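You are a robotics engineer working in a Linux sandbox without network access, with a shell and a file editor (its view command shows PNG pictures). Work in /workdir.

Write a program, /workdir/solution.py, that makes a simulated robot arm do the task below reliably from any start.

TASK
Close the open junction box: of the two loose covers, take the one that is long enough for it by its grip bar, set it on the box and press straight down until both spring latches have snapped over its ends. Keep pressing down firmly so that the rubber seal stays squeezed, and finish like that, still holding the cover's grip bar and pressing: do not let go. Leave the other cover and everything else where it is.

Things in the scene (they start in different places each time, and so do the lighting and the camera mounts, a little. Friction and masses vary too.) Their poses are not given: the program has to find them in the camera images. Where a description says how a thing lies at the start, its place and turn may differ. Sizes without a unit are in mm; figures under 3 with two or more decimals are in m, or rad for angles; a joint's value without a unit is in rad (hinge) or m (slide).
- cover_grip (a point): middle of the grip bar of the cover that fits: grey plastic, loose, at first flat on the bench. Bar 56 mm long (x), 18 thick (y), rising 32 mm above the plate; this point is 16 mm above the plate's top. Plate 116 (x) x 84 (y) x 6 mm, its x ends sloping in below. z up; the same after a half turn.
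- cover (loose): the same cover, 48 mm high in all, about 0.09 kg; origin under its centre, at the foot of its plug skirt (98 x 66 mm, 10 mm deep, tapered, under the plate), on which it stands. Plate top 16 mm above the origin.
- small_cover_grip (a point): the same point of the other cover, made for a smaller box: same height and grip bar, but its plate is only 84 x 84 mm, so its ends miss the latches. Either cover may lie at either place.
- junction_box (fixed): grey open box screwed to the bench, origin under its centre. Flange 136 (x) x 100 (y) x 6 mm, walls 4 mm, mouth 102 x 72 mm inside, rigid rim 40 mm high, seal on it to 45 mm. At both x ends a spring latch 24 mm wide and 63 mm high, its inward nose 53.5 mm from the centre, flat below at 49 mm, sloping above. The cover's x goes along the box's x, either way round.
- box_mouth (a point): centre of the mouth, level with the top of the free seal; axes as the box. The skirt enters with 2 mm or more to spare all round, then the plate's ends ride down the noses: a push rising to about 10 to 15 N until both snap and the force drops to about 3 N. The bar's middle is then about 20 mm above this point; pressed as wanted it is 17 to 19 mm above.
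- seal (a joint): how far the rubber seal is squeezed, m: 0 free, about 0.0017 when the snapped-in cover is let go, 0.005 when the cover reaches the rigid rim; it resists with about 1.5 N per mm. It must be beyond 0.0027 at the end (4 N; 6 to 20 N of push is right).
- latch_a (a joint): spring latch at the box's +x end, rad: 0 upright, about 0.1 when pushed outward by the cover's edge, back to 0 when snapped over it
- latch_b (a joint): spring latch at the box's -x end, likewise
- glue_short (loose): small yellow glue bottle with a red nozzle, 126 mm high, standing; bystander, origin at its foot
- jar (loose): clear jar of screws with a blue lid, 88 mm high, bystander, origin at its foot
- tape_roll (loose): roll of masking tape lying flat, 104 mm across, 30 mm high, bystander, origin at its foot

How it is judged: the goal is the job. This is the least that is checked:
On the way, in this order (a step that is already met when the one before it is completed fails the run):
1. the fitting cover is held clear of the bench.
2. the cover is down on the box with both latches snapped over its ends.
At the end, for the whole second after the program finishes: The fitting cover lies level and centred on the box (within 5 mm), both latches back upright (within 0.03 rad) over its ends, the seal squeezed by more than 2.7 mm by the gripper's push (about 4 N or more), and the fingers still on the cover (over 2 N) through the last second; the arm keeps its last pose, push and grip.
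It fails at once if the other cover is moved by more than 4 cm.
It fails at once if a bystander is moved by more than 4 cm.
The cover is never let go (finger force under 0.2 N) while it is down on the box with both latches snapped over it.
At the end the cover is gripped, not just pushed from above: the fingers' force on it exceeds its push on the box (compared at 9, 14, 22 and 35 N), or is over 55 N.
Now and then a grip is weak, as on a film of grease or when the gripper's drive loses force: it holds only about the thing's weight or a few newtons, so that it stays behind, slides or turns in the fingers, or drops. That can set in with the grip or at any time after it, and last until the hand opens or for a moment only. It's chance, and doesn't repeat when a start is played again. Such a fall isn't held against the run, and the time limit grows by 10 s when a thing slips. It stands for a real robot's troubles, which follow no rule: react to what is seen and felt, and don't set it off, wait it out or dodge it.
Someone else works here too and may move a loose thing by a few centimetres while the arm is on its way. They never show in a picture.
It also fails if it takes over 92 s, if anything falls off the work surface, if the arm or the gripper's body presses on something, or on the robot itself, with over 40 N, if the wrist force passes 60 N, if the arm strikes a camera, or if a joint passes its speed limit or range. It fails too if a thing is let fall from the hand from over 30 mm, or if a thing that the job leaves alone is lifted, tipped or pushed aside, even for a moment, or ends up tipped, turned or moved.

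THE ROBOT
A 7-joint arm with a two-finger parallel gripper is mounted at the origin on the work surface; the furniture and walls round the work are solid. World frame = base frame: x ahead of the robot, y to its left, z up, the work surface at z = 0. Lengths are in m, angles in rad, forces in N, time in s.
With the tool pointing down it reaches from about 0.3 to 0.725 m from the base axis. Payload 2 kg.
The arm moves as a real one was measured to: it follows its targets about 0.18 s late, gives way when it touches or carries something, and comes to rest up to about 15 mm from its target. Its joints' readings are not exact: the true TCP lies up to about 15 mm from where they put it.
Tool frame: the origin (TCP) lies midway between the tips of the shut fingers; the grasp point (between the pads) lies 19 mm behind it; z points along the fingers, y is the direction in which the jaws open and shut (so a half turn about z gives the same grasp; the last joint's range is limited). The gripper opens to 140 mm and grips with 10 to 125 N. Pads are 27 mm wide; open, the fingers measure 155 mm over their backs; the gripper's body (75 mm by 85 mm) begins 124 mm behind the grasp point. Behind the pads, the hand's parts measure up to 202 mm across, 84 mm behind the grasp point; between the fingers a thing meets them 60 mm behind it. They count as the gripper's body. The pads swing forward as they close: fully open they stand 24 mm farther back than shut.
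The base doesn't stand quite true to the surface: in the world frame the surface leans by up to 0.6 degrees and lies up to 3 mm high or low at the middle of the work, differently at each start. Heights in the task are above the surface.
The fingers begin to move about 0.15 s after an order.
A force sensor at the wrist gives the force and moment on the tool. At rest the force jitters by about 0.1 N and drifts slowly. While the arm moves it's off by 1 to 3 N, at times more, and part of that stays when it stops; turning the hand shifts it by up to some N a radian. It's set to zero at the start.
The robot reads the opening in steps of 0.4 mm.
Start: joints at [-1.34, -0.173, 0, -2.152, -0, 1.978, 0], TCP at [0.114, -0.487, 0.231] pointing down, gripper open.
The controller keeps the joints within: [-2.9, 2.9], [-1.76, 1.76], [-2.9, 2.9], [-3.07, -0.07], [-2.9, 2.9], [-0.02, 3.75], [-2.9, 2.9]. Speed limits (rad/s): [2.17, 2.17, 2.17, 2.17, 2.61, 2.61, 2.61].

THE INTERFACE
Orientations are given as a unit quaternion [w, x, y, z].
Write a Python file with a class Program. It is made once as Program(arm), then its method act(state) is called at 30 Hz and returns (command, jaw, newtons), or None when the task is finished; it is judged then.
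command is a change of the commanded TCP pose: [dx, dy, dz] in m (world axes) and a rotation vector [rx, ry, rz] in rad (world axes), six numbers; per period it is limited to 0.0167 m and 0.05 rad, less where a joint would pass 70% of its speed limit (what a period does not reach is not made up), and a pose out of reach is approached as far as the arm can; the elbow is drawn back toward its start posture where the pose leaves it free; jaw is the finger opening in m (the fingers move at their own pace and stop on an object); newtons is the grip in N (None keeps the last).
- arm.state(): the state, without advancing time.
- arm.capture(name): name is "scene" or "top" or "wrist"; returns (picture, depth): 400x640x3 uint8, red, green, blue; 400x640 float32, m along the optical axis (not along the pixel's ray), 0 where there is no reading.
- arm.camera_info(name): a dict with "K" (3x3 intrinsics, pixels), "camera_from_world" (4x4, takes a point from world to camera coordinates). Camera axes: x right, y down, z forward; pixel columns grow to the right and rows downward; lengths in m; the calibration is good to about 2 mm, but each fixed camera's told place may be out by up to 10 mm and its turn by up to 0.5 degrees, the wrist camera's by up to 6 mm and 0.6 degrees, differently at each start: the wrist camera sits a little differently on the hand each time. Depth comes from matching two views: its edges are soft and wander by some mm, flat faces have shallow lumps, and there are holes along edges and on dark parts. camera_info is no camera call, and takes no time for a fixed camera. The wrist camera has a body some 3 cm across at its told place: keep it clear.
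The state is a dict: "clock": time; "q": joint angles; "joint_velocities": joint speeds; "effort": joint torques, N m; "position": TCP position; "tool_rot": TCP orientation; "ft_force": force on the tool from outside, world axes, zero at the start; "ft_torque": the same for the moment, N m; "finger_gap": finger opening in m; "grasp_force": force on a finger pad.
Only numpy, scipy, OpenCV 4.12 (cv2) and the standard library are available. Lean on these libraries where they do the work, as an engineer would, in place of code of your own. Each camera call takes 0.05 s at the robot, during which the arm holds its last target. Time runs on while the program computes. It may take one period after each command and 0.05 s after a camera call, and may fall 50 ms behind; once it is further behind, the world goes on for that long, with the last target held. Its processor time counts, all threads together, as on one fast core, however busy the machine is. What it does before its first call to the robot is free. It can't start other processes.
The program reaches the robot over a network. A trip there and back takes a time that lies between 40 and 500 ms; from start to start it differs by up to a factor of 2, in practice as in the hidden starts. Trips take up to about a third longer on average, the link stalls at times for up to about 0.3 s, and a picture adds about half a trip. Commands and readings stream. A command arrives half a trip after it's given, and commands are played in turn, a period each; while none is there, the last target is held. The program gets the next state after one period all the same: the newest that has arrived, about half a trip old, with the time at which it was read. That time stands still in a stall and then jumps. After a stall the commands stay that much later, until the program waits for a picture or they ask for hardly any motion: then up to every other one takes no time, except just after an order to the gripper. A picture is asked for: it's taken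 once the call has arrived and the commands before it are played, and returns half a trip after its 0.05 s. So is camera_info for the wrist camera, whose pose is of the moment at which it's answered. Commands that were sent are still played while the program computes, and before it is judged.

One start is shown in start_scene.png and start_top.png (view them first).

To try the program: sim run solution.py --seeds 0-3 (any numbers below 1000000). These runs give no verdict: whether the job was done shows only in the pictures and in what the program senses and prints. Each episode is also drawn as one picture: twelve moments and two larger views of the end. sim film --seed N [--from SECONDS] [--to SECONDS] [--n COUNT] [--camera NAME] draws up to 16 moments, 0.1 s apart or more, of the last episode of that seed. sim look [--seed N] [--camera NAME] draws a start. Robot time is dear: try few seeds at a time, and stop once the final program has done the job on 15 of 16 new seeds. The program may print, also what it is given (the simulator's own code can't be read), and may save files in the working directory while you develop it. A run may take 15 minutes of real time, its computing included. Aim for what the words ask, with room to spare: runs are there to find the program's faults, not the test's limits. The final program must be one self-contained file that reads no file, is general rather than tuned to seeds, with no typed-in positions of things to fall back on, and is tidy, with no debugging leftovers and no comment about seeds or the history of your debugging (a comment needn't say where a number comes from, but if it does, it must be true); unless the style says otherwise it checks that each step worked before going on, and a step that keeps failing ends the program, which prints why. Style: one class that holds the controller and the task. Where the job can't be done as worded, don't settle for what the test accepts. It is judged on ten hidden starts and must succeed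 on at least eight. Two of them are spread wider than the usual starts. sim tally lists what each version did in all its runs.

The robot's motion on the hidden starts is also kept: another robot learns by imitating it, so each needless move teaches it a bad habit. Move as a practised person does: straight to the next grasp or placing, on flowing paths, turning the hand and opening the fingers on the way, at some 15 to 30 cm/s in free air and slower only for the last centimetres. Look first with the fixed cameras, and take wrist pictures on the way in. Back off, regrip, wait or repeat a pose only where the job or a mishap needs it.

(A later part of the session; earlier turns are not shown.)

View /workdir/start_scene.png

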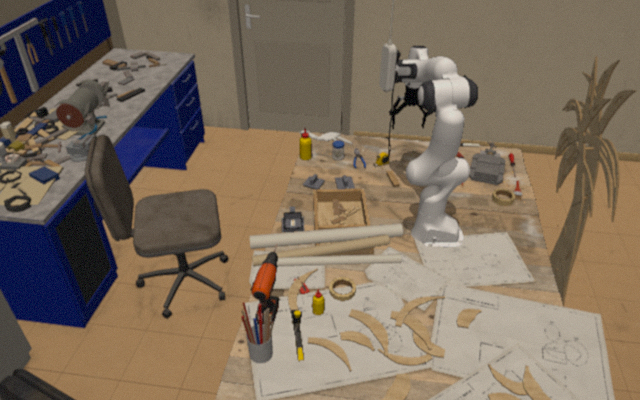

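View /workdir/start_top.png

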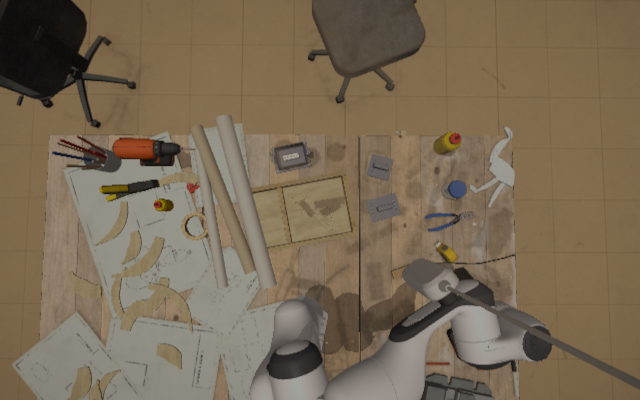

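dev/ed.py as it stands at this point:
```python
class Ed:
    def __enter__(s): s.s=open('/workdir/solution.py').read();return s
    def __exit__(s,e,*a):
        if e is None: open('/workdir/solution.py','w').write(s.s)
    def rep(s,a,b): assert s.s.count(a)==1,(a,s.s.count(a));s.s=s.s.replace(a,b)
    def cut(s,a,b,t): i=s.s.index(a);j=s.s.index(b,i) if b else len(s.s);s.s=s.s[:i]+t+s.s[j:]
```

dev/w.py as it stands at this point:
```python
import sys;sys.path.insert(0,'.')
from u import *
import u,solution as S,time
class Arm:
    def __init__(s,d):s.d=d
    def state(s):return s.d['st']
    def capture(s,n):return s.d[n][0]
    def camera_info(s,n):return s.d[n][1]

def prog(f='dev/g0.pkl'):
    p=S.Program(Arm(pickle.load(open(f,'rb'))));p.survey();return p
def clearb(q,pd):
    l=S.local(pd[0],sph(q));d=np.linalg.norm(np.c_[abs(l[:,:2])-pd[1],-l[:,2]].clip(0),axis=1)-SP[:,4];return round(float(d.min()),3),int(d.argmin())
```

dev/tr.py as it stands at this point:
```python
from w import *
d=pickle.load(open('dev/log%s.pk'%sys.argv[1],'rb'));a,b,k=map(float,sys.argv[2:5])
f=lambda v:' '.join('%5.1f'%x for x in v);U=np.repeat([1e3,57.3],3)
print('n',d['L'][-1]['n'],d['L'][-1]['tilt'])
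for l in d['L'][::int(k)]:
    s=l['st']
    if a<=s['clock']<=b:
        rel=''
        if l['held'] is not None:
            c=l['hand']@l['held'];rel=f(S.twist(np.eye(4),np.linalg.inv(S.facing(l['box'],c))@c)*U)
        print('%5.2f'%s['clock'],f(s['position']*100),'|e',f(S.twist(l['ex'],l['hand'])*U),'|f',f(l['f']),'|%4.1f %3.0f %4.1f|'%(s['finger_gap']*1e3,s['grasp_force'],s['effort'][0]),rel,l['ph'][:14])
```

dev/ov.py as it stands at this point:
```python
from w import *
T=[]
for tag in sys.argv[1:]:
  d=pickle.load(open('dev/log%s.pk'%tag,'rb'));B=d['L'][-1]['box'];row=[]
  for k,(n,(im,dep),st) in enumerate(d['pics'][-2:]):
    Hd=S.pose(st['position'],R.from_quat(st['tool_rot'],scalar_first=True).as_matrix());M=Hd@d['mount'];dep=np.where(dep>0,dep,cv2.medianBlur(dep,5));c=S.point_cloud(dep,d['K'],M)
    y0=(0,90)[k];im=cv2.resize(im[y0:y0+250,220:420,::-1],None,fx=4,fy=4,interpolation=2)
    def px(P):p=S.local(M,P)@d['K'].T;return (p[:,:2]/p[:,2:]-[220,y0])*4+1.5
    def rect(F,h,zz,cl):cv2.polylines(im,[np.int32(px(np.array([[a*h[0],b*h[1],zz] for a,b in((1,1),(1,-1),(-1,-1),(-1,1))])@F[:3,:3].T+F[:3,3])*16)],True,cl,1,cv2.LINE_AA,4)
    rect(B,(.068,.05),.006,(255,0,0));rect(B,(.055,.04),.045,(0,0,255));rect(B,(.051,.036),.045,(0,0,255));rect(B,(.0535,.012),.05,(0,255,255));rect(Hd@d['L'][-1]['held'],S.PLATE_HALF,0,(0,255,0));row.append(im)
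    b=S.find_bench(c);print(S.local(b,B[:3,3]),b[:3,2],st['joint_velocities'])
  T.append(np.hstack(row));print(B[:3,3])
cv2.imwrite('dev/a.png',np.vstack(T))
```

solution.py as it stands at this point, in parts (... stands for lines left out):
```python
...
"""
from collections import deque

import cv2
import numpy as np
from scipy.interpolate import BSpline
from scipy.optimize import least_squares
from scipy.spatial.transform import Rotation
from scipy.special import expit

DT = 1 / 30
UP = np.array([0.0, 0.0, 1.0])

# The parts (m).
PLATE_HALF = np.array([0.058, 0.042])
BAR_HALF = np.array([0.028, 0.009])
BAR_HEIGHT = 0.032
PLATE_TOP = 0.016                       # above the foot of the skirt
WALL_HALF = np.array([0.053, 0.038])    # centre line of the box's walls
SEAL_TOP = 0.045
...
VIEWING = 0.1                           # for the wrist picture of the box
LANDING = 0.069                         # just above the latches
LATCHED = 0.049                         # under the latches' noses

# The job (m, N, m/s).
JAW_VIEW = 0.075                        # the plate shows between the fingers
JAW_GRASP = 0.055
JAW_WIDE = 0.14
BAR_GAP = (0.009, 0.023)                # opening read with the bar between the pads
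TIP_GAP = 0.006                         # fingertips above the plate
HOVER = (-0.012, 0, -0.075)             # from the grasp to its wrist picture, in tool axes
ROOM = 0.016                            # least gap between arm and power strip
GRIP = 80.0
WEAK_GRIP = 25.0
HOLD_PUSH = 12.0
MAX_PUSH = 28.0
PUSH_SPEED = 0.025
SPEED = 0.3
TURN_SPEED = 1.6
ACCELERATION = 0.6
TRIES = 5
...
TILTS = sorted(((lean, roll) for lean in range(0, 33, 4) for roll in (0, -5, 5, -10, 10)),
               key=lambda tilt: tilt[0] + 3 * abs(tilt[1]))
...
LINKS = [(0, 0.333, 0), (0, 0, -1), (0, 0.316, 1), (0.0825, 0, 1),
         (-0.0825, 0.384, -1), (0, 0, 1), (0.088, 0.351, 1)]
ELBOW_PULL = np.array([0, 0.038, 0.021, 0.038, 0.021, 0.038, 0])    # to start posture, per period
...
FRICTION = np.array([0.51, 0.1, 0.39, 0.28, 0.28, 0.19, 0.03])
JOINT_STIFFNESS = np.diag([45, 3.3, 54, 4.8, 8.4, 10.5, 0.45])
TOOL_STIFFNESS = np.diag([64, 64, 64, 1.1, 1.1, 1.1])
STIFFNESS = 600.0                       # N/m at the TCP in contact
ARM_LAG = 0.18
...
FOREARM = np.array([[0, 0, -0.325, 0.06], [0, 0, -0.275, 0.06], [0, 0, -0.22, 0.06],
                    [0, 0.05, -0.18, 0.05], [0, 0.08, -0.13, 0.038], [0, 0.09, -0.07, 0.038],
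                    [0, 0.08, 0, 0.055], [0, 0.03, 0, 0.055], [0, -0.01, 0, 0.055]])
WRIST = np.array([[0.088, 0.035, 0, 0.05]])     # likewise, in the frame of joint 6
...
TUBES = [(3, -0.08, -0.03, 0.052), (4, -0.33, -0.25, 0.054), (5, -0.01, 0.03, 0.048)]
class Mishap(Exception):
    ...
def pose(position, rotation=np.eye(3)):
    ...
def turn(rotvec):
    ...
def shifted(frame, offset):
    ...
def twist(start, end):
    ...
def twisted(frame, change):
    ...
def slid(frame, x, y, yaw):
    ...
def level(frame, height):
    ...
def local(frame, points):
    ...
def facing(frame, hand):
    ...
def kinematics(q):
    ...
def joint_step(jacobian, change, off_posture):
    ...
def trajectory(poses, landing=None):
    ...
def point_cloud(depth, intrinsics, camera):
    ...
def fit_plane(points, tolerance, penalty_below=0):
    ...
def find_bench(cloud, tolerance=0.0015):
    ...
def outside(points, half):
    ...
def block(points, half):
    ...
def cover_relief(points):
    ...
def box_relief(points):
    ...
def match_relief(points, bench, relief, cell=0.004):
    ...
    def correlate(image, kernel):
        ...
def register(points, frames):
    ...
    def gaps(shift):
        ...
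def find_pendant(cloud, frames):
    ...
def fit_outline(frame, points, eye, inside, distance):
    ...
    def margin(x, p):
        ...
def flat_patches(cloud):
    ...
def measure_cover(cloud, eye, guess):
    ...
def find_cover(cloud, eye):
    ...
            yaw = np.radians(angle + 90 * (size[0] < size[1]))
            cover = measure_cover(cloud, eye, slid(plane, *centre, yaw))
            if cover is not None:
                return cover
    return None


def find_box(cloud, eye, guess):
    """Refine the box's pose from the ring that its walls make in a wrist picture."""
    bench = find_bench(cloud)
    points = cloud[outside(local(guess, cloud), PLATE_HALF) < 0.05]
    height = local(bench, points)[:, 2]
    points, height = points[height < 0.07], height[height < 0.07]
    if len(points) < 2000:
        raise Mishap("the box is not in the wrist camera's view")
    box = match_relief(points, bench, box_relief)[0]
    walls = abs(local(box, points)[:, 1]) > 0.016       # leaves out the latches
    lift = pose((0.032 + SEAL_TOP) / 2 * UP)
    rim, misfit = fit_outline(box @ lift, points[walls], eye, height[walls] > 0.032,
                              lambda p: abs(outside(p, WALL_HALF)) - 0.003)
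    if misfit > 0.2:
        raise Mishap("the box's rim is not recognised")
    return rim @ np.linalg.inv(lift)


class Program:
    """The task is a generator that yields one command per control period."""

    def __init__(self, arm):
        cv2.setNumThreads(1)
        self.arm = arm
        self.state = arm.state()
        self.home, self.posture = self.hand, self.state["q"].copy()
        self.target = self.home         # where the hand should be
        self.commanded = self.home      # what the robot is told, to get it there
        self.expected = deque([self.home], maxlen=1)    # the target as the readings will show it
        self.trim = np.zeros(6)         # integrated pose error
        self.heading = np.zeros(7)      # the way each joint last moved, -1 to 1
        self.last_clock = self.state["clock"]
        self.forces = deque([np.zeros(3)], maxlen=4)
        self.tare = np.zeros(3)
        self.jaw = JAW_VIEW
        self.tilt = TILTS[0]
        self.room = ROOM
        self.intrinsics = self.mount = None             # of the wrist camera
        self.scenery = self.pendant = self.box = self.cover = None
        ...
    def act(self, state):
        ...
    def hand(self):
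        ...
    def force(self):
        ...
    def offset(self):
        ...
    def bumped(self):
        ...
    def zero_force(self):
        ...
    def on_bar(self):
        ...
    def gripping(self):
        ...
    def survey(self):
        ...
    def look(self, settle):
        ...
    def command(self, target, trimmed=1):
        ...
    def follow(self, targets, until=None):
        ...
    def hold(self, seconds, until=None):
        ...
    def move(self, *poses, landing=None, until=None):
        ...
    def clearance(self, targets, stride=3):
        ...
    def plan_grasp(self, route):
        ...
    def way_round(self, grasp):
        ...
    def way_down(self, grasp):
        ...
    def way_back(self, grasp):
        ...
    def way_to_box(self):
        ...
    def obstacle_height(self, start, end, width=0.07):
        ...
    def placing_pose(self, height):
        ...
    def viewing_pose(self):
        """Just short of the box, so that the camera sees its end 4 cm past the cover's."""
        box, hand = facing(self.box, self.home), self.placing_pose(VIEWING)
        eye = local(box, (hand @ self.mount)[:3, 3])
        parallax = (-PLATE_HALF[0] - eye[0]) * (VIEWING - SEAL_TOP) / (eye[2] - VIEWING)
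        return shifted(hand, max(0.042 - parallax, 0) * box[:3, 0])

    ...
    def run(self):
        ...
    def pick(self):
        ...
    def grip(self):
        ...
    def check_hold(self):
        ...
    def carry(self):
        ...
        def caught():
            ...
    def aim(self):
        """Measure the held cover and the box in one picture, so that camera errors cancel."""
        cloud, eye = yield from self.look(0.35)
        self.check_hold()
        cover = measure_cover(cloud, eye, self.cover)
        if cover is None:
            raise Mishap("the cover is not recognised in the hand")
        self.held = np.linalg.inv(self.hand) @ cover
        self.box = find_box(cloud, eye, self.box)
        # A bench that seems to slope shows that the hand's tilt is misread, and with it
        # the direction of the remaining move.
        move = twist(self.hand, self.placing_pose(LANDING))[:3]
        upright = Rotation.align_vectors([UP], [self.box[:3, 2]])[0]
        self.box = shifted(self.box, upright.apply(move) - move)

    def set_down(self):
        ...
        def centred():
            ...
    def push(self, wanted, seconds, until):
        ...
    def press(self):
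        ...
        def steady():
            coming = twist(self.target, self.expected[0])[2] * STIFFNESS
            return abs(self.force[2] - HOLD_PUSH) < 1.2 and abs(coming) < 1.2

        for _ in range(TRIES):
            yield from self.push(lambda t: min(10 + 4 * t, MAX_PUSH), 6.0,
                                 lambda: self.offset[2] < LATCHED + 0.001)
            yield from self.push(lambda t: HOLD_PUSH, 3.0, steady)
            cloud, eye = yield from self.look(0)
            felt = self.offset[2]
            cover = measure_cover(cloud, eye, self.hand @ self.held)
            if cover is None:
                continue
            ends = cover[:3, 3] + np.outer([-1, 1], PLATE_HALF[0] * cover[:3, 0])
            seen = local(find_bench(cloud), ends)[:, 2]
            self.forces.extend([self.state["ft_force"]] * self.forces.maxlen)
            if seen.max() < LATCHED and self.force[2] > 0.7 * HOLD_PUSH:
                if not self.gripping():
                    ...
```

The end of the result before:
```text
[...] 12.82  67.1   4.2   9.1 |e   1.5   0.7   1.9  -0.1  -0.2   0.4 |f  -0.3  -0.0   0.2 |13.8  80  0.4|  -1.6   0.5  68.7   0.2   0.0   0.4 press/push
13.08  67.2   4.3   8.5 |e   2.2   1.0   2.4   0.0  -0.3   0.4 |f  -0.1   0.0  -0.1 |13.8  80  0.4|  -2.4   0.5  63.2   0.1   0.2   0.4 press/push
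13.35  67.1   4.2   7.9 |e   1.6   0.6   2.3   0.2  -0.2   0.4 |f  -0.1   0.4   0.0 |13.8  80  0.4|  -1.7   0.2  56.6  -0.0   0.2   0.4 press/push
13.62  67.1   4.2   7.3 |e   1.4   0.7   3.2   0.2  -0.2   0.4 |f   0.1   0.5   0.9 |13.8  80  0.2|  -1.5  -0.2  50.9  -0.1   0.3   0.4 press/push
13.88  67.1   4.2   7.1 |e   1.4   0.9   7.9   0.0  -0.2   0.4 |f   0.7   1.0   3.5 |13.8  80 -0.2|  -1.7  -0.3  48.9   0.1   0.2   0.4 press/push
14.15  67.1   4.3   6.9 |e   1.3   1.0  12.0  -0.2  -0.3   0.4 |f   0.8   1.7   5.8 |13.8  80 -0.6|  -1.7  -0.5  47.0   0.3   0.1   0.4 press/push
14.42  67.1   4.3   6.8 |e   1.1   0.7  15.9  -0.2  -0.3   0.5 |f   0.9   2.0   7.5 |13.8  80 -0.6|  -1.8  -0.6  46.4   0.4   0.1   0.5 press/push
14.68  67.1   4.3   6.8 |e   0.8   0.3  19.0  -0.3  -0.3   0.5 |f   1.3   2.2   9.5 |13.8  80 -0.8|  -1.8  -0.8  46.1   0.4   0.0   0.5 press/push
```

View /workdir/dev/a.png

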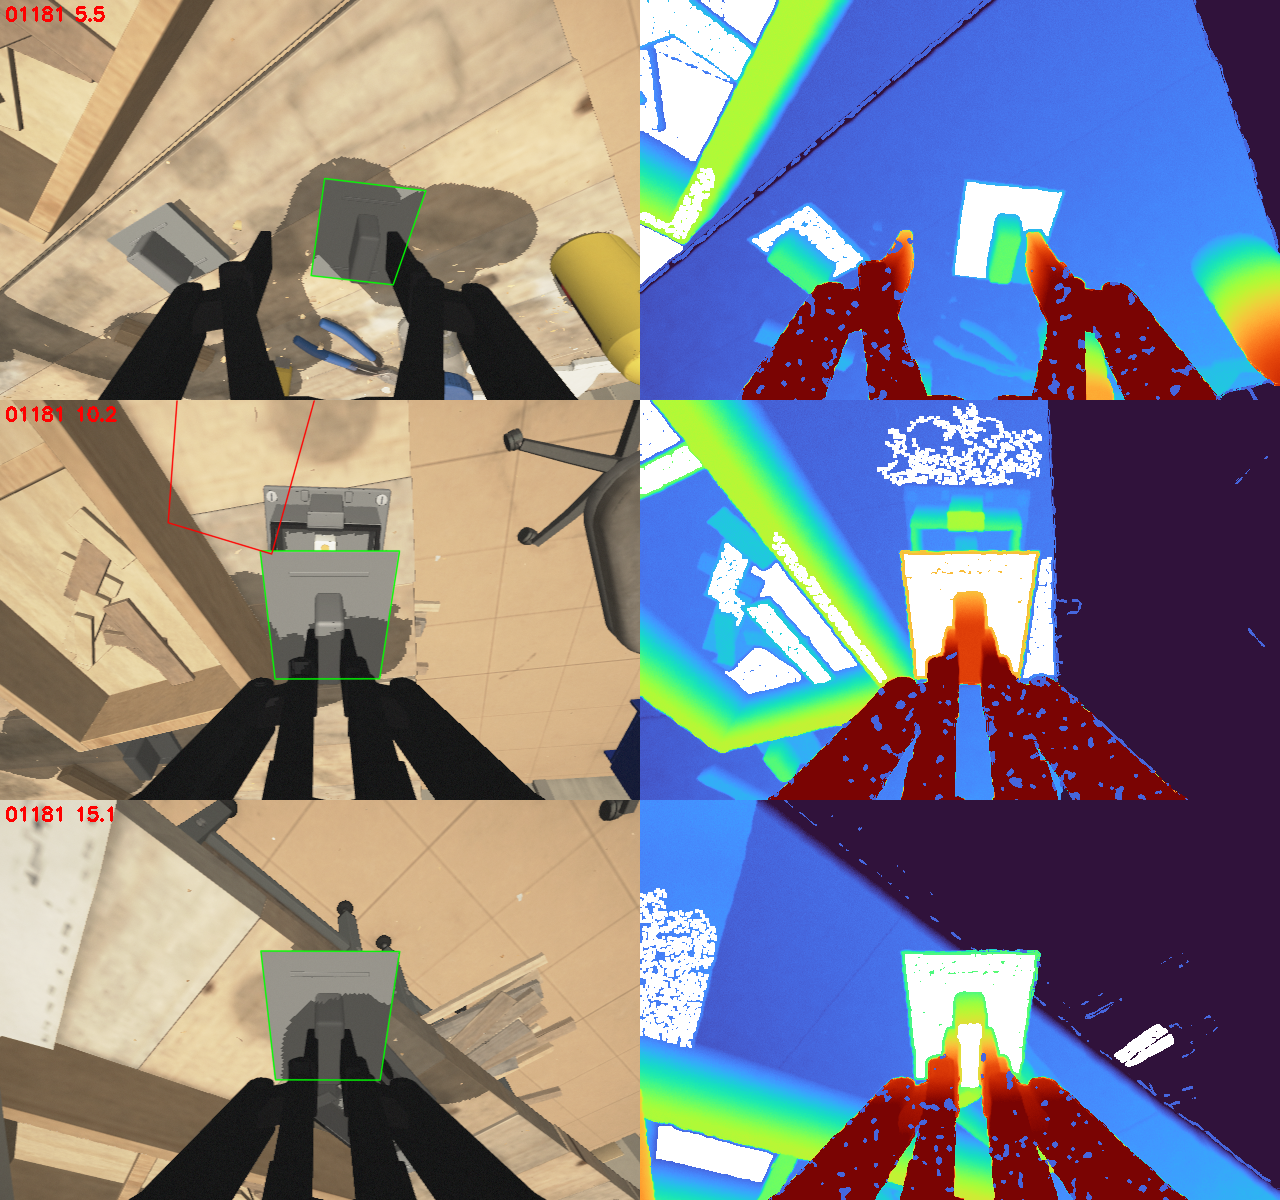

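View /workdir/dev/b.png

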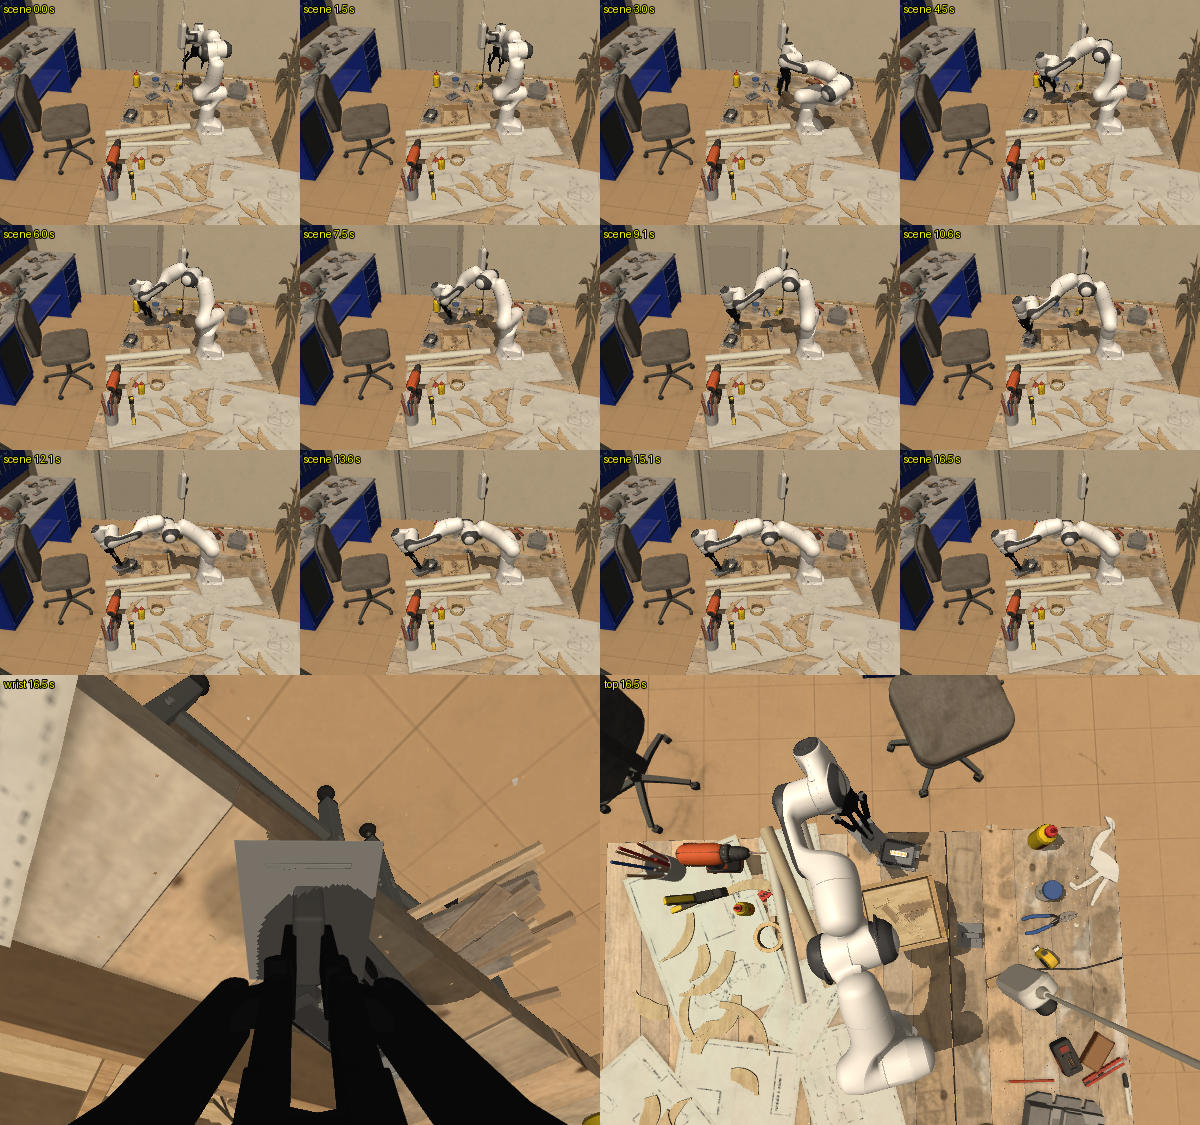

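```bash
cd /workdir/dev; python3 - <<'E'
from ed import *
with Ed() as e:
    e.cut("def find_box","class Program",'''def find_box(cloud, eye, guess):
    """Refine the box's pose from the part of its rim that a wrist picture shows."""
    def off_rim(p):
        return abs(outside(p, WALL_HALF)) - 0.003

    bench, wall_from = find_bench(cloud), 0.032
    rim = bench @ level(np.linalg.inv(bench) @ guess, (wall_from + SEAL_TOP) / 2)
    points = cloud[(outside(local(rim, cloud), WALL_HALF) < 0.05)
                   & (local(bench, cloud)[..., 2] < 0.055)]
    wall = local(bench, points)[:, 2] > wall_from
    if wall.sum() < 200:
        raise Mishap("the box is not in the wrist camera's view")
    marks = np.unique(np.rint(local(rim, points[wall])[:, :2] / 0.003), axis=0) * 0.003
    shifts = np.mgrid[-0.03:0.03:21j, -0.03:0.03:21j].reshape(2, -1).T
    yaws = np.radians(np.arange(-12, 13, 4))
    costs = [off_rim((marks - shifts[:, None]) @ turn(yaw * UP)[:2, :2]).clip(max=0.002).mean(1)
             for yaw in yaws]
    k, i = np.unravel_index(np.argmin(costs), np.shape(costs))
    rim = slid(rim, *shifts[i], yaws[k])
    plain = abs(local(rim, points)[:, 1]) > 0.016       # leaves out the latches
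    rim, misfit = fit_outline(rim, points[plain], eye, wall[plain], off_rim)
    if misfit > 0.15 or np.sum(off_rim(local(rim, points[wall & plain])) < 0) < 150:
        raise Mishap("the box's rim is not recognised")
    return bench @ level(np.linalg.inv(bench) @ rim, 0)


def latches_over(cloud, cover):
    """Whether a latch's nose shows above each end of the cover's plate."""
    x, y, z = np.moveaxis(local(cover, cloud), -1, 0)
    nose = (abs(abs(x) - PLATE_HALF[0] + 0.002) < 0.004) & (abs(y) < 0.012) & (abs(z - 0.013) < 0.01)
    return min(np.sum(nose & (x > 0)), np.sum(nose & (x < 0))) > 15


''')
    e.rep("""            if seen.max() < LATCHED and self.force[2] > 0.7 * HOLD_PUSH:
""","""            if seen.max() < LATCHED and not latches_over(cloud, cover):
                break
            if seen.max() < LATCHED and self.force[2] > 0.7 * HOLD_PUSH:
""")
E
cat > ov.py <<'E'
from w import *
T=[];fo=S.fit_outline
def f2(*a):r=fo(*a);print('mis %.3f'%r[1],end=' ');return r
S.fit_outline=f2
for tag in sys.argv[1:]:
  d=pickle.load(open('dev/log%s.pk'%tag,'rb'))
  for k,(n,(im,dep),st) in enumerate(d['pics'][-2:]):
    Hd=S.pose(st['position'],R.from_quat(st['tool_rot'],scalar_first=True).as_matrix());M=Hd@d['mount'];dep=np.where(dep>0,dep,cv2.medianBlur(dep,5));c=S.point_cloud(dep,d['K'],M);C=S.measure_cover(c,M[:3,3],Hd@d['L'][-1]['held'])
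    if k:
        x,y,z=np.moveaxis(S.local(C,c),-1,0);nose=(abs(abs(x)-.056)<.004)&(abs(y)<.012)&(abs(z-.013)<.01)
        print(tag,(nose&(x<0)).sum(),(nose&(x>0)).sum(),S.local(S.find_bench(c),C[:3,3]+np.outer([-.058,.058],C[:3,0]))[:,2],'end',(S.twist(np.eye(4),np.linalg.inv(S.facing(B,C))@C)*np.repeat([1e3,57],3)).round(1),'top err',S.twist(d['L'][0]['box'],B)[[0,1,5]]);continue
    B=S.find_box(c,M[:3,3],d['L'][0]['box']);h=S.local(B,c)[...,2];z=col(np.nan_to_num(h),0,.06);z[(h>.032)&(h<.055)]=255;row=[]
    for im in(im[...,::-1],z):
      im=cv2.resize(im[70:170,240:400],None,fx=4,fy=4,interpolation=2)
      def px(P):p=S.local(M,P)@d['K'].T;return (p[:,:2]/p[:,2:]-[240,70])*4+1.5
      def rect(F,h,zz,cl):cv2.polylines(im,[np.int32(px(np.array([[a*h[0],b*h[1],zz] for a,b in((1,1),(1,-1),(-1,-1),(-1,1))])@F[:3,:3].T+F[:3,3])*16)],True,cl,1,cv2.LINE_AA,4)
      rect(B,(.068,.05),.006,(255,0,0));rect(B,(.055,.04),.045,(0,0,255));rect(B,(.051,.036),.045,(0,0,255));rect(C,S.PLATE_HALF,0,(0,255,0));row.append(im)
    T.append(np.hstack(row))
cv2.imwrite('dev/a.png',np.vstack(T[:4]))
E
cd ..; python3 dev/ov.py $(grep TAG dev/last.txt|awk '{print $2}')
```

View /workdir/dev/a.png

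```text
mis 0.026 mis 0.052 mis 0.017 22287 319 398 [0.0465 0.0463] end [-3.2  1.4 47.3 -0.   0.3  0.2] top err [-0.0036 -0.0159 -0.063 ]
mis 0.022 mis 0.034 mis 0.017 68549 293 446 [0.0463 0.0462] end [-3.9  2.9 46.5  0.2  0.2  0.2] top err [ 0.0022 -0.0255  0.0616]
mis 0.028 mis 0.078 mis 0.045 01181 0 184 [0.0452 0.046 ] end [-110.7   40.6   46.6    0.5   -1.   -37.6] top err [-0.0018 -0.0161 -0.0214]
mis 0.032 mis 0.056 mis 0.014 34362 274 438 [0.0463 0.0463] end [-3.4  2.3 47.2  0.1  0.1  0. ] top err [-0.001  -0.0006  0.0377]
mis 0.028 mis 0.035 mis 0.025 66118 215 369 [0.0464 0.046 ] end [-3.   0.9 46.3 -0.2  0.2 -0.3] top err [ 0.011  -0.0131 -0.0251]
mis 0.025 mis 0.052 mis 0.018 80981 230 408 [0.0464 0.0464] end [-3.6 -0.3 46.4  0.1  0.2 -0.1] top err [ 0.0077 -0.0055  0.0661]
```

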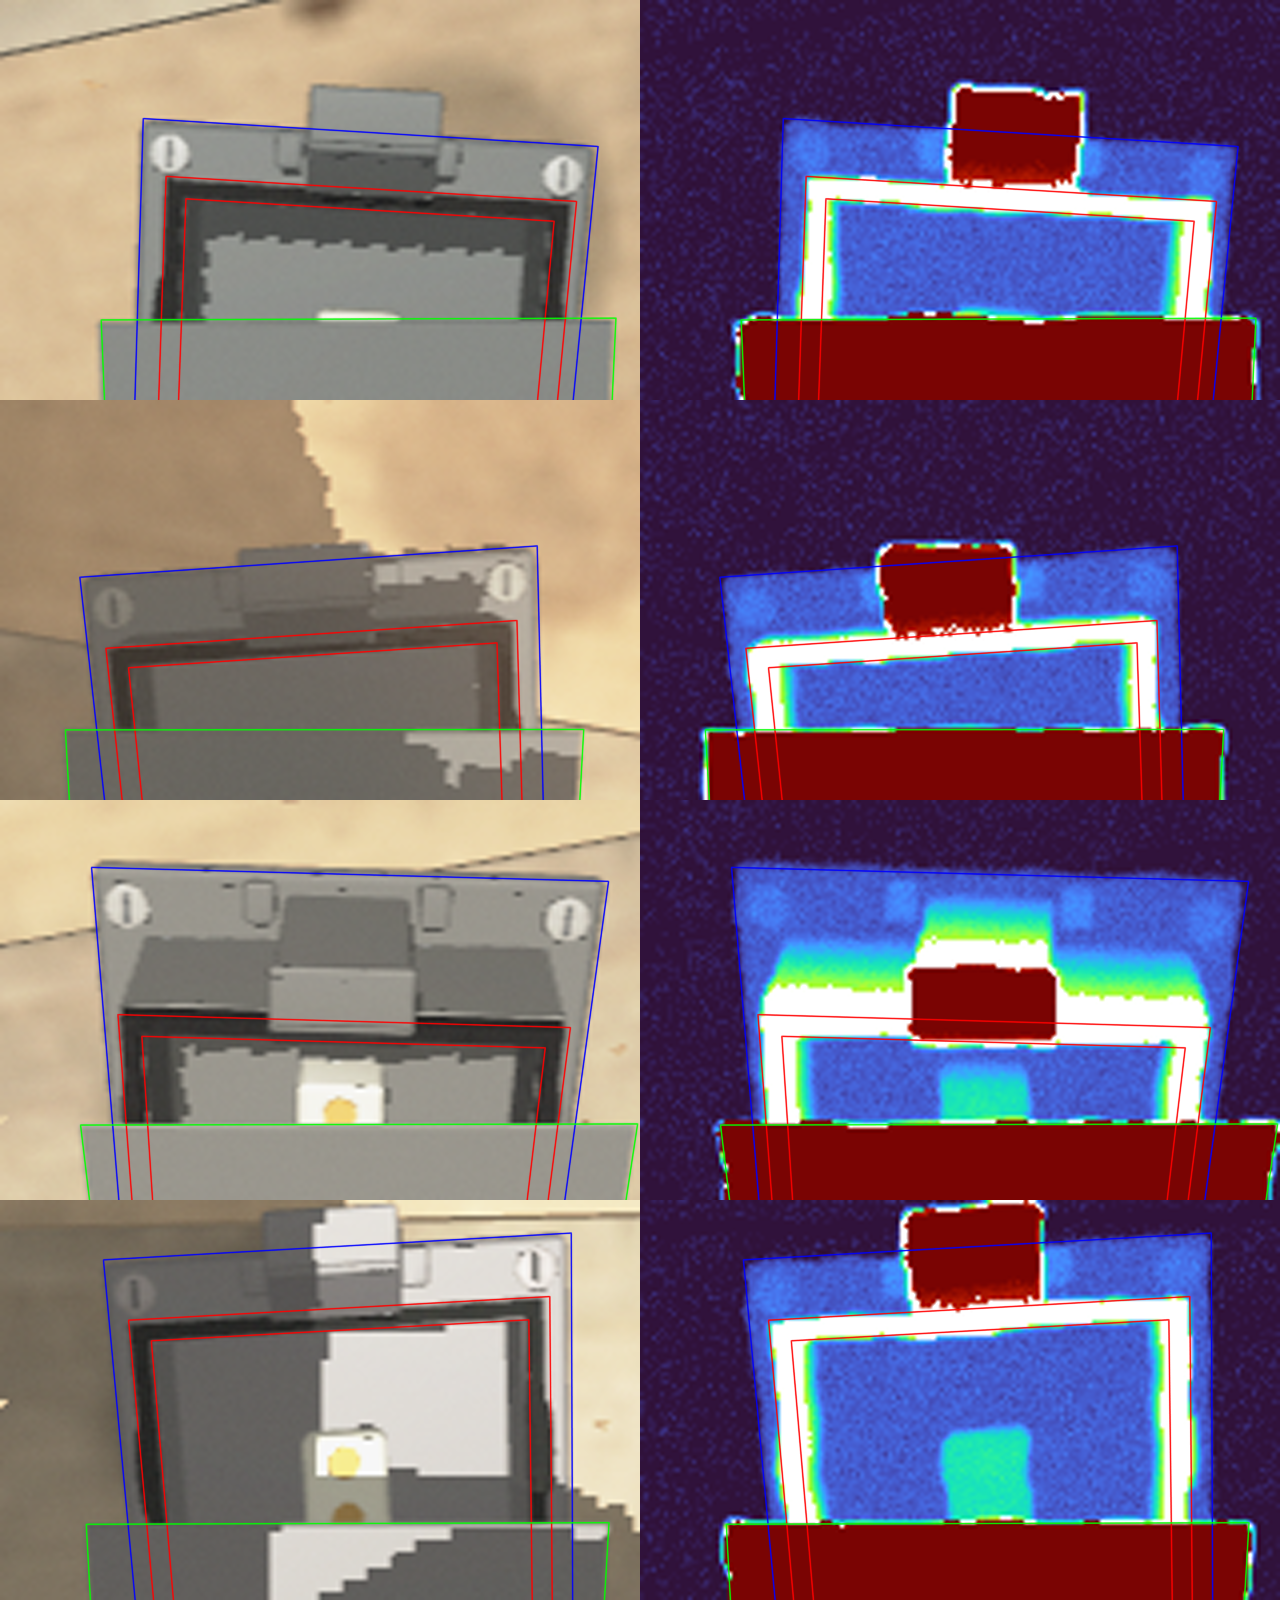

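```bash
cd /workdir/dev; python3 - <<'E'
from ed import *
with Ed() as e:
    e.cut("    points = cloud[(outside(local(rim, cloud)","    if wall.sum()",'''    points = cloud[outside(local(rim, cloud), WALL_HALF) < 0.055]
    own = local(bench, points)
    taller = KDTree(own[abs(own[:, 2] - 0.071) < 0.003, :2])    # walls of other things
    keep = (own[:, 2] < 0.055) & np.isinf(taller.query(own[:, :2], distance_upper_bound=0.004)[0])
    points, wall = points[keep], own[keep, 2] > wall_from
''')
    e.rep("-0.03:0.03:21j, -0.03:0.03:21j","-0.045:0.045:31j, -0.036:0.036:25j")
    e.rep("from scipy.spatial.transform","from scipy.spatial import KDTree\nfrom scipy.spatial.transform")
    e.rep("self.placing_pose(LANDING))[:3]","self.placing_pose(LATCHED))[:3]")
    e.rep("0.042 - parallax","0.05 - parallax");e.rep("end 4 cm","end 5 cm");e.rep("TIP_GAP = 0.006","TIP_GAP = 0.004")
E
cd ..; python3 dev/ov.py $(grep TAG dev/last.txt|awk '{print $2}'); python3 dev/tr.py 68549 9 99 4|cut -c1-6,24-;python3 dev/tr.py 66118 5 99 5 | cut -c1-6,17-
```

```text
mis 0.026 mis 0.049 mis 0.017 22287 319 398 [0.0465 0.0463] end [-3.2  1.4 47.3 -0.   0.3  0.2] top err [-0.0036 -0.0159 -0.0629]
mis 0.022 mis 0.037 mis 0.017 68549 293 446 [0.0463 0.0462] end [-3.9  2.8 46.5  0.2  0.2  0.2] top err [ 0.0022 -0.0255  0.0619]
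mis 0.028 mis 0.067 mis 0.045 01181 0 184 [0.0452 0.046 ] end [-110.1   40.5   46.6    0.5   -1.   -37.8] top err [-0.0013 -0.0158 -0.0184]
mis 0.032 mis 0.051 mis 0.014 34362 274 438 [0.0463 0.0463] end [-3.4  2.3 47.2  0.1  0.1  0. ] top err [-0.0009 -0.0007  0.0378]
mis 0.028 mis 0.038 mis 0.025 66118 215 369 [0.0464 0.046 ] end [-3.   0.8 46.3 -0.2  0.2 -0.2] top err [ 0.0111 -0.0132 -0.0263]
mis 0.025 mis 0.048 mis 0.018 80981 230 408 [0.0464 0.0464] end [-3.7 -0.3 46.4  0.1  0.2 -0.1] top err [ 0.0077 -0.0055  0.0657]
n 7 (4
 9.09  |e   4.6   3.2  -2.3  -0.3   0.1   0.7 |f   0.2   1.0  -1.0 |14.1  80 -0.8|  44.6   2.6  98.4  -0.2  -0.3   0.7 aim/look
 9.23  |e   3.2   3.5  -2.8  -0.3   0.1   0.6 |f   0.2   1.3  -0.3 |14.1  80 -0.6|  36.3   2.6  97.6  -0.2  -0.3   0.6 aim/look
 9.75  |e   2.0  -5.4  -2.8  -0.2   0.1  -0.0 |f   0.1   1.3  -0.5 |14.1  80  0.8|  15.4  -2.2  93.6   0.0   1.6  -3.7 set_down/follo
 9.88  |e   2.0  -4.9  -2.8  -0.2   0.1  -0.0 |f   0.0   0.7  -0.3 |14.1  80  0.7|  15.0  -2.1  93.6   0.0   1.6  -3.7 set_down/follo
10.02  |e   2.0  -5.3  -2.3  -0.1   0.1  -0.2 |f  -0.1   0.6  -0.5 |14.1  80  1.3|  14.7  -2.0  93.6   0.1   1.6  -3.6 set_down/follo
10.15  |e   1.9  -4.5  -0.6   0.3   0.1  -0.8 |f   0.4  -0.2   0.2 |14.1  80  2.1|  11.4  -1.1  92.8   0.1   1.5  -3.3 set_down/follo
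10.28  |e   1.2  -0.8   0.5   0.2   0.1  -0.4 |f   0.7   0.0   0.0 |14.1  80  0.4|   4.9  -0.2  89.7   0.0   0.9  -1.8 set_down/follo
10.42  |e  -0.5   3.2   0.9  -0.0   0.1   0.2 |f   0.5   0.7  -0.4 |14.1  80 -0.3|  -1.1  -0.4  85.5  -0.1   0.4  -0.5 set_down/follo
10.55  |e  -2.2   4.4   1.1  -0.1   0.1   0.4 |f   0.5   0.9  -0.3 |14.1  80  0.1|  -3.7  -1.4  81.5  -0.1   0.1   0.1 set_down/follo
10.68  |e  -3.2   3.3   1.5  -0.1   0.1   0.3 |f   0.3   0.7  -0.6 |14.1  80  0.6|  -3.4  -2.5  78.1  -0.1  -0.0   0.2 set_down/follo
10.82  |e  -3.3   1.8   1.4  -0.1   0.1   0.2 |f   0.0   0.7  -0.4 |14.1  80  0.8|  -2.2  -2.9  74.5  -0.1  -0.1   0.1 set_down/follo
10.95  |e  -2.9   0.4   0.1  -0.1   0.0   0.0 |f   0.3   0.9  -0.4 |14.1  80  0.8|  -1.0  -2.8  70.9  -0.1  -0.1  -0.0 set_down/follo
11.08  |e  -2.5  -0.8  -1.1  -0.1   0.0  -0.1 |f   0.1   0.8  -0.4 |14.1  80  0.8|   0.2  -2.7  68.7  -0.1  -0.1  -0.1 set_down/follo
11.22  |e  -2.4  -1.8  -1.4  -0.1   0.0  -0.2 |f   0.3   0.7  -0.6 |14.1  80  0.8|   1.2  -2.7  67.9  -0.1  -0.1  -0.2 set_down/follo
11.35  |e  -2.4  -2.6  -1.3  -0.2   0.0  -0.2 |f   0.3   0.6  -0.6 |14.1  80  0.8|   1.9  -2.9  67.8  -0.1  -0.2  -0.2 set_down/follo
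11.48  |e  -2.4  -3.1  -1.2  -0.2   0.0  -0.3 |f   0.4   0.5  -0.5 |14.1  80  0.8|   2.5  -3.1  67.8  -0.1  -0.2  -0.3 set_down/follo
11.61  |e  -2.4  -3.5  -1.2  -0.3   0.0  -0.3 |f   0.4   0.5  -0.5 |14.1  80  0.8|   2.8  -3.2  67.7  -0.1  -0.3  -0.3 set_down/follo
11.75  |e  -1.8  -2.9  -1.1  -0.1  -0.0  -0.3 |f   0.2   0.3  -0.7 |14.1  80  0.8|   2.4  -2.4  67.8  -0.0  -0.1  -0.3 set_down/follo
11.88  |e  -0.2  -2.3  -0.9   0.1  -0.1  -0.3 |f   0.0   0.3  -0.6 |14.1  80  0.8|   2.1  -0.7  68.1   0.1   0.0  -0.3 set_down/follo
12.02  |e   2.0  -1.6  -0.7   0.2  -0.2  -0.3 |f   0.3   0.2  -0.5 |14.1  80  0.8|   1.9   1.6  68.2   0.2   0.1  -0.3 set_down/follo
12.15  |e   3.6  -0.8  -0.8   0.2  -0.2  -0.2 |f   0.3   0.3  -0.7 |14.1  80  0.7|   1.6   3.4  68.2   0.3   0.1  -0.2 set_down/follo
12.28  |e   4.3  -0.3  -0.9   0.2  -0.3  -0.1 |f   0.0   0.1   0.1 |14.1  80  0.8|   1.3   4.2  68.1   0.3   0.1  -0.1 press/push
12.42  |e   4.4   0.1  -0.7   0.2  -0.2  -0.0 |f  -0.2  -0.1   0.3 |14.1  80  0.8|   0.9   4.4  68.1   0.3   0.1  -0.1 press/push
12.55  |e   4.4   0.4   0.9   0.1  -0.2   0.0 |f  -0.2   0.0   0.6 |14.1  80  0.8|   0.6   4.4  68.1   0.3   0.1  -0.0 press/push
12.68  |e   4.1   0.6   2.8   0.1  -0.2   0.0 |f  -0.2   0.3   0.8 |14.1  80  0.8|   0.3   4.2  67.4   0.2   0.0   0.0 press/push
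12.82  |e   2.4   0.7   3.7   0.0   0.0   0.1 |f  -0.3   0.0   0.7 |14.1  80  0.8|  -0.3   2.5  65.3  -0.0   0.0   0.1 press/push
12.95  |e   0.0   0.9   3.6   0.0   0.2   0.1 |f   0.2   0.3   0.5 |14.1  80  0.7|  -1.1   0.3  62.1  -0.1   0.0   0.1 press/push
13.08  |e  -1.5   0.9   3.6   0.0   0.2   0.2 |f  -0.2   0.2   0.7 |14.1  80  0.7|  -1.5  -1.2  58.8  -0.2   0.1   0.2 press/push
13.22  |e  -1.4   1.3   5.6   0.0   0.1   0.2 |f  -0.6   0.6   3.0 |14.1  80  0.5|  -1.9  -1.0  57.5  -0.1   0.0   0.2 press/push
13.35  |e  -1.0   1.3   8.5  -0.0  -0.0   0.2 |f  -0.7   1.0   4.2 |14.1  80  0.4|  -1.8  -0.6  57.0   0.0  -0.0   0.2 press/push
13.48  |e  -0.6   1.3  11.2  -0.0  -0.2   0.3 |f  -0.9   0.9   5.3 |14.1  81  0.3|  -1.7  -0.1  56.4   0.2  -0.1   0.3 press/push
13.62  |e  -0.0   1.3  13.8  -0.0  -0.3   0.3 |f  -1.2   1.2   6.6 |14.1  81  0.3|  -1.7   0.4  55.6   0.3  -0.1   0.3 press/push
13.75  |e   0.6   1.3  16.2  -0.0  -0.5   0.3 |f  -1.1   1.2   7.7 |14.1  81  0.2|  -1.8   0.9  54.9   0.4  -0.1   0.3 press/push
13.88  |e   1.2   1.2  18.6   0.0  -0.5   0.3 |f  -1.2   1.3   8.6 |14.1  81  0.2|  -1.8   1.4  54.2   0.5  -0.1   0.2 press/push
14.00  |e   1.7   1.1  20.8   0.0  -0.6   0.2 |f  -1.4   1.3   9.8 |14.1  81  0.2|  -1.8   1.7  53.7   0.6  -0.1   0.2 press/push
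14.13  |e   2.3   1.0  22.8   0.1  -0.6   0.2 |f  -1.5   1.3  11.1 |14.1  81  0.2|  -1.9   2.1  53.1   0.6  -0.1   0.2 press/push
14.28  |e   2.7   0.9  24.7   0.1  -0.7   0.1 |f  -1.5   1.3  12.4 |14.1  81  0.3|  -1.9   2.4  52.5   0.7  -0.1   0.1 press/push
14.42  |e   2.8   1.4  22.2   0.2  -0.6   0.1 |f   0.4   1.0   5.1 |14.1  81  0.3|  -2.8   2.5  47.8   0.6   0.0   0.1 press/push
14.55  |e   3.6   1.3  22.4   0.2  -0.6   0.1 |f  -0.8   1.2  12.3 |14.1  81  0.3|  -2.8   3.0  46.0   0.6   0.1   0.1 press/push
n 11 (
 5.03 1  12.2 |e  -5.6  18.5  15.5   0.4   0.9   4.9 |f   0.5   1.0   0.1 |74.8   0  0.7|  pick/look
 5.91 4   9.0 |e  -0.5   2.3  -5.4  -0.1   0.4   0.7 |f  -0.2  -0.3   0.2 |74.8   0  0.6|  pick/follow
 6.08 5   9.0 |e  -0.7   1.8  -5.4  -0.1   0.4   0.7 |f  -1.1  -0.8   0.1 |74.8   0  0.7|  pick/follow
 6.24 5   9.0 |e  -0.8   1.9  -5.4  -0.1   0.4   0.7 |f  -1.1  -0.7  -0.0 |74.8   0  0.8|  pick/follow
 6.41 7   9.0 |e  -3.3   3.6  -3.7   0.1   0.3   0.4 |f  -1.1  -0.9   0.1 |55.4   0  0.7|  pick/follow
 6.57 4   9.0 |e  -5.7   6.3   3.8   0.3   0.0  -0.1 |f  -1.3  -0.1   0.5 |55.1   0  0.4|  pick/follow
 6.74 6   7.9 |e  -3.5   2.9   7.3   0.2  -0.2  -0.3 |f  -0.8  -0.9   1.3 |55.1   0  0.8|  pick/follow
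 6.90 1   6.0 |e  -4.3   2.7   3.0   0.3  -0.1  -0.4 |f  -1.0  -0.6  -0.2 |55.1   0  1.2|  pick/follow
 7.08 4   4.4 |e  -4.3   3.2  -0.7   0.4  -0.0  -0.4 |f  -0.9  -1.0   0.0 |55.1   0  0.9|  pick/grip/foll
 7.24 6   3.7 |e  -3.5   4.0   0.4   0.3  -0.1  -0.4 |f  -0.9  -0.9   0.2 |55.1   0  0.8|  pick/grip/foll
 7.41 7   3.2 |e  -2.9   4.1   1.7   0.2  -0.1  -0.4 |f  -0.7  -0.7   0.3 |55.1   0  0.6|  pick/grip/foll
 7.56 8   3.0 |e  -2.8   3.4   1.9   0.1  -0.1  -0.4 |f  -1.2  -0.6   0.0 |46.9   0  0.7|  pick/grip/foll
 7.72 0   3.1 |e  -2.2   2.0   3.4  -0.1  -0.3  -0.4 |f  -0.1  -0.7   1.0 |14.5  80  0.6| 365.9 -17.7  18.6  -0.1  -1.9   0.6 carry/follow
 7.90 0   3.1 |e  -2.2   1.8   3.4   0.0  -0.3  -0.5 |f  -0.8  -0.0   1.4 |14.5  81  0.5| 366.1 -17.8  18.4  -0.1  -1.8   0.5 carry/follow
 8.07 1   3.1 |e  -2.2   1.6   3.3   0.1  -0.2  -0.5 |f  -0.9   0.0   0.2 |14.5  80  0.5| 366.4 -17.7  18.5  -0.2  -1.7   0.6 carry/follow
 8.23 1   3.1 |e  -1.4   0.7  -1.0   0.1  -0.2  -0.4 |f  -0.9  -0.4  -1.1 |14.5  80  0.7| 367.0 -16.7  19.0  -0.1  -1.7   0.6 carry/follow
 8.39 3   3.6 |e   1.8  -2.2 -10.2   0.2  -0.2  -0.4 |f  -1.6  -0.2  -1.7 |14.5  80  1.0| 368.2 -13.1  24.1  -0.2  -1.6   0.7 carry/follow
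 8.57 3   5.5 |e   6.0  -8.1 -14.2   0.2  -0.0  -0.4 |f  -2.0  -1.3  -2.5 |14.5  80  2.0| 367.2  -7.7  43.1  -0.4  -1.6   0.6 carry/follow
 8.74 2   8.4 |e   7.4 -12.5  -7.4  -0.0  -0.1  -0.3 |f  -1.1  -2.0  -1.4 |14.5  80  2.3| 355.3  -4.8  71.3  -0.2  -1.7   0.7 carry/follow
 8.91 4  10.8 |e   7.8 -14.0   2.0  -0.1  -0.2   0.4 |f  -1.0  -1.7  -0.3 |14.5  80  2.0| 326.9  -2.7  95.7  -0.1  -1.5   1.2 carry/follow
 9.07 3  12.0 |e   8.9 -13.8   5.1  -0.1  -0.3   0.7 |f  -1.1  -1.7   0.3 |14.5  80  1.1| 284.6   0.2 107.7   0.1  -1.2   1.3 carry/follow
 9.23 1  12.2 |e   9.3  -7.8   3.2   0.0  -0.2   0.9 |f  -0.8  -1.5   0.4 |14.5  80  0.0| 231.6   1.6 109.9   0.1  -0.8   1.4 carry/follow
 9.41 8  12.1 |e   6.2  -1.8   0.5   0.1  -0.3   1.1 |f  -0.3  -0.8  -0.7 |14.5  80  0.1| 177.3  -0.3 108.5   0.1  -0.5   1.4 carry/follow
 9.57 9  12.0 |e  -0.6  -0.7   0.5  -0.0  -0.4   1.1 |f  -0.6  -1.0  -0.1 |14.5  80 -0.0| 129.1  -5.0 107.7   0.3  -0.3   1.3 carry/follow
 9.74 7  12.0 |e  -4.8   1.5   2.7  -0.2  -0.5   1.1 |f  -1.2  -0.5   0.3 |14.5  80 -1.1|  86.4  -7.7 107.8   0.5  -0.3   1.2 carry/follow
 9.91 7  11.7 |e  -2.2   2.0   2.1  -0.1  -0.4   1.0 |f  -1.5  -0.5  -0.4 |14.5  80 -0.6|  54.8  -3.8 105.0   0.4  -0.1   1.0 aim/look
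10.07 3  11.2 |e   1.9   2.6  -1.7   0.2  -0.1   0.8 |f  -1.4  -0.7  -1.0 |14.5  80 -0.5|  34.5   0.9  99.5   0.1   0.2   0.8 aim/look
10.82 7  10.9 |e   4.4  -5.1  -3.5   0.2   0.1   0.1 |f  -1.3  -0.6  -0.9 |14.5  80  0.8|  20.5  -7.8  94.4  -0.8   2.1   1.9 set_down/follo
10.98 7  10.9 |e   4.4  -5.1  -3.5   0.1   0.0   0.1 |f  -1.4  -0.7  -0.8 |14.5  80  0.9|  20.6  -7.8  94.4  -0.8   2.1   1.9 set_down/follo
11.15 7  10.9 |e   3.7  -6.0  -3.0   0.2   0.1   0.2 |f  -1.5  -0.8  -0.7 |14.5  80  1.4|  20.7  -7.7  94.5  -0.7   2.1   1.9 set_down/follo
11.30 0  10.9 |e  -0.2  -7.3   0.1   0.5   0.2   0.4 |f  -1.7  -1.6  -0.4 |14.5  80  2.2|  18.2  -7.5  94.3  -0.7   1.8   1.6 set_down/follo
11.48 1  10.3 |e  -1.6  -0.5   0.1   0.5   0.2   0.3 |f  -1.3  -0.4  -0.8 |14.5  80  0.2|   6.7  -6.2  89.2  -0.6   1.2   1.0 set_down/follo
11.65 8   9.5 |e  -2.4   3.8  -2.3   0.3   0.4   0.3 |f  -1.0  -0.2  -1.2 |14.5  80 -0.1|  -0.7  -5.4  81.1  -0.6   0.6   0.6 set_down/follo
11.82 9   8.9 |e  -3.6   3.6  -3.7   0.2   0.6   0.1 |f  -0.8  -0.5  -1.1 |14.5  80  0.5|  -1.9  -5.3  74.7  -0.7   0.2   0.3 set_down/follo
11.98 8   8.5 |e  -2.8   2.3  -2.5   0.1   0.5   0.1 |f  -1.3  -0.9  -0.6 |14.5  80  0.9|  -1.4  -3.6  71.4  -0.5   0.1   0.1 set_down/follo
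12.15 7   8.3 |e  -1.4   1.0  -1.3   0.0   0.3   0.1 |f  -1.0  -0.9  -0.9 |14.5  80  0.8|  -0.6  -1.8  69.5  -0.3  -0.0   0.1 set_down/follo
12.31 5   8.3 |e  -0.4  -0.3  -0.4  -0.0   0.1   0.0 |f  -0.1   0.1  -0.0 |14.5  80  0.9|   0.4  -0.4  69.2  -0.1  -0.1   0.0 press/push
12.48 4   8.3 |e   0.7  -1.7   0.2  -0.1  -0.0  -0.0 |f  -0.1   0.0   0.3 |14.5  80  0.9|   1.6   1.0  69.3   0.0  -0.1  -0.0 press/push
12.64 3   8.3 |e   1.4  -2.7   1.8  -0.2  -0.1  -0.1 |f  -0.1   0.0   0.2 |14.5  80  1.0|   2.5   2.0  69.5   0.2  -0.2  -0.1 press/push
12.80 3   8.3 |e   2.3  -2.9   4.6  -0.3  -0.3  -0.1 |f  -0.3  -0.2   0.5 |14.5  80  1.0|   2.4   2.9  69.1   0.3  -0.2  -0.1 press/push
12.98 3   8.0 |e   2.1  -2.3   5.0  -0.3  -0.3   0.0 |f  -0.0  -0.1   0.6 |14.5  80  0.9|   1.8   2.6  65.8   0.4  -0.2   0.0 press/push
13.14 4   7.5 |e   1.0  -1.9   4.7  -0.2  -0.3   0.1 |f  -0.1   0.1   0.3 |14.5  80  0.9|   1.5   1.4  61.4   0.3  -0.2   0.1 press/push
13.32 6   7.2 |e   1.3   0.1   5.2  -0.1  -0.4   0.2 |f   0.2   0.9   1.5 |14.5  81  0.4|  -0.7   1.2  57.8   0.4  -0.0   0.2 press/push
13.48 6   7.1 |e   1.4  -0.0   8.7  -0.2  -0.4   0.2 |f  -0.3   0.5   3.6 |14.5  81  0.6|  -0.6   1.4  57.2   0.5  -0.1   0.2 press/push
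13.65 6   7.0 |e   1.7  -0.0  12.2  -0.2  -0.5   0.2 |f  -0.3   0.5   4.8 |14.5  81  0.6|  -0.6   1.6  56.5   0.5  -0.1   0.2 press/push
13.82 6   6.9 |e   2.0  -0.1  15.2  -0.2  -0.6   0.2 |f  -0.4   0.4   6.5 |14.5  81  0.6|  -0.7   2.0  55.5   0.6  -0.1   0.2 press/push
13.98 5   6.9 |e   2.4  -0.3  18.2  -0.2  -0.6   0.2 |f  -0.5   0.4   8.2 |14.5  81  0.6|  -0.7   2.3  54.7   0.7  -0.1   0.1 press/push
14.15 5   6.8 |e   2.6  -0.4  21.0  -0.3  -0.6   0.1 |f  -0.6   0.4   9.7 |14.5  81  0.4|  -0.7   2.5  54.0   0.7  -0.1   0.1 press/push
14.32 5   6.8 |e   2.7  -0.5  23.8  -0.3  -0.6   0.1 |f  -0.9   0.5  10.9 |14.5  81  0.4|  -0.7   2.4  53.6   0.7  -0.2   0.1 press/push
14.48 5   6.7 |e   2.7  -0.6  25.9  -0.3  -0.6   0.1 |f  -1.0   0.5  12.4 |14.5  82  0.3|  -0.7   2.3  52.9   0.7  -0.2   0.0 press/push
14.65 5   6.6 |e   2.7  -0.6  27.9  -0.3  -0.6   0.0 |f  -1.2   0.6  13.7 |14.5  82  0.3|  -0.7   2.2  52.4   0.6  -0.2   0.0 press/push
14.82 7   6.0 |e   2.7   0.7  23.6  -0.0  -0.4  -0.0 |f  -0.3   0.1   9.9 |14.5  83  0.4|  -2.3   1.6  45.8   0.4   0.0  -0.1 press/push
14.98 7   6.0 |e   2.8   0.6  25.6   0.1  -0.3  -0.0 |f  -0.6   0.5  14.1 |14.5  82  0.4|  -2.3   1.5  45.7   0.3   0.2  -0.0 press/push
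15.15 7   5.9 |e   3.0   0.6  28.0   0.2  -0.3  -0.0 |f  -0.6   0.3  15.1 |14.5  82  0.4|  -2.3   1.5  45.6   0.3   0.2  -0.0 press/push
15.32 7   6.0 |e   3.0   0.5  27.7   0.2  -0.3  -0.0 |f   0.0   0.5  14.4 |14.5  82  0.4|  -2.3   1.4  45.7   0.2   0.2  -0.0 press/push
15.96 7   6.0 |e   3.2   0.2  24.5   0.2   0.0  -0.0 |f  -1.1   0.1  12.2 |14.5  82  0.5|  -2.3   1.4  45.7  -0.0   0.2  -0.0
```

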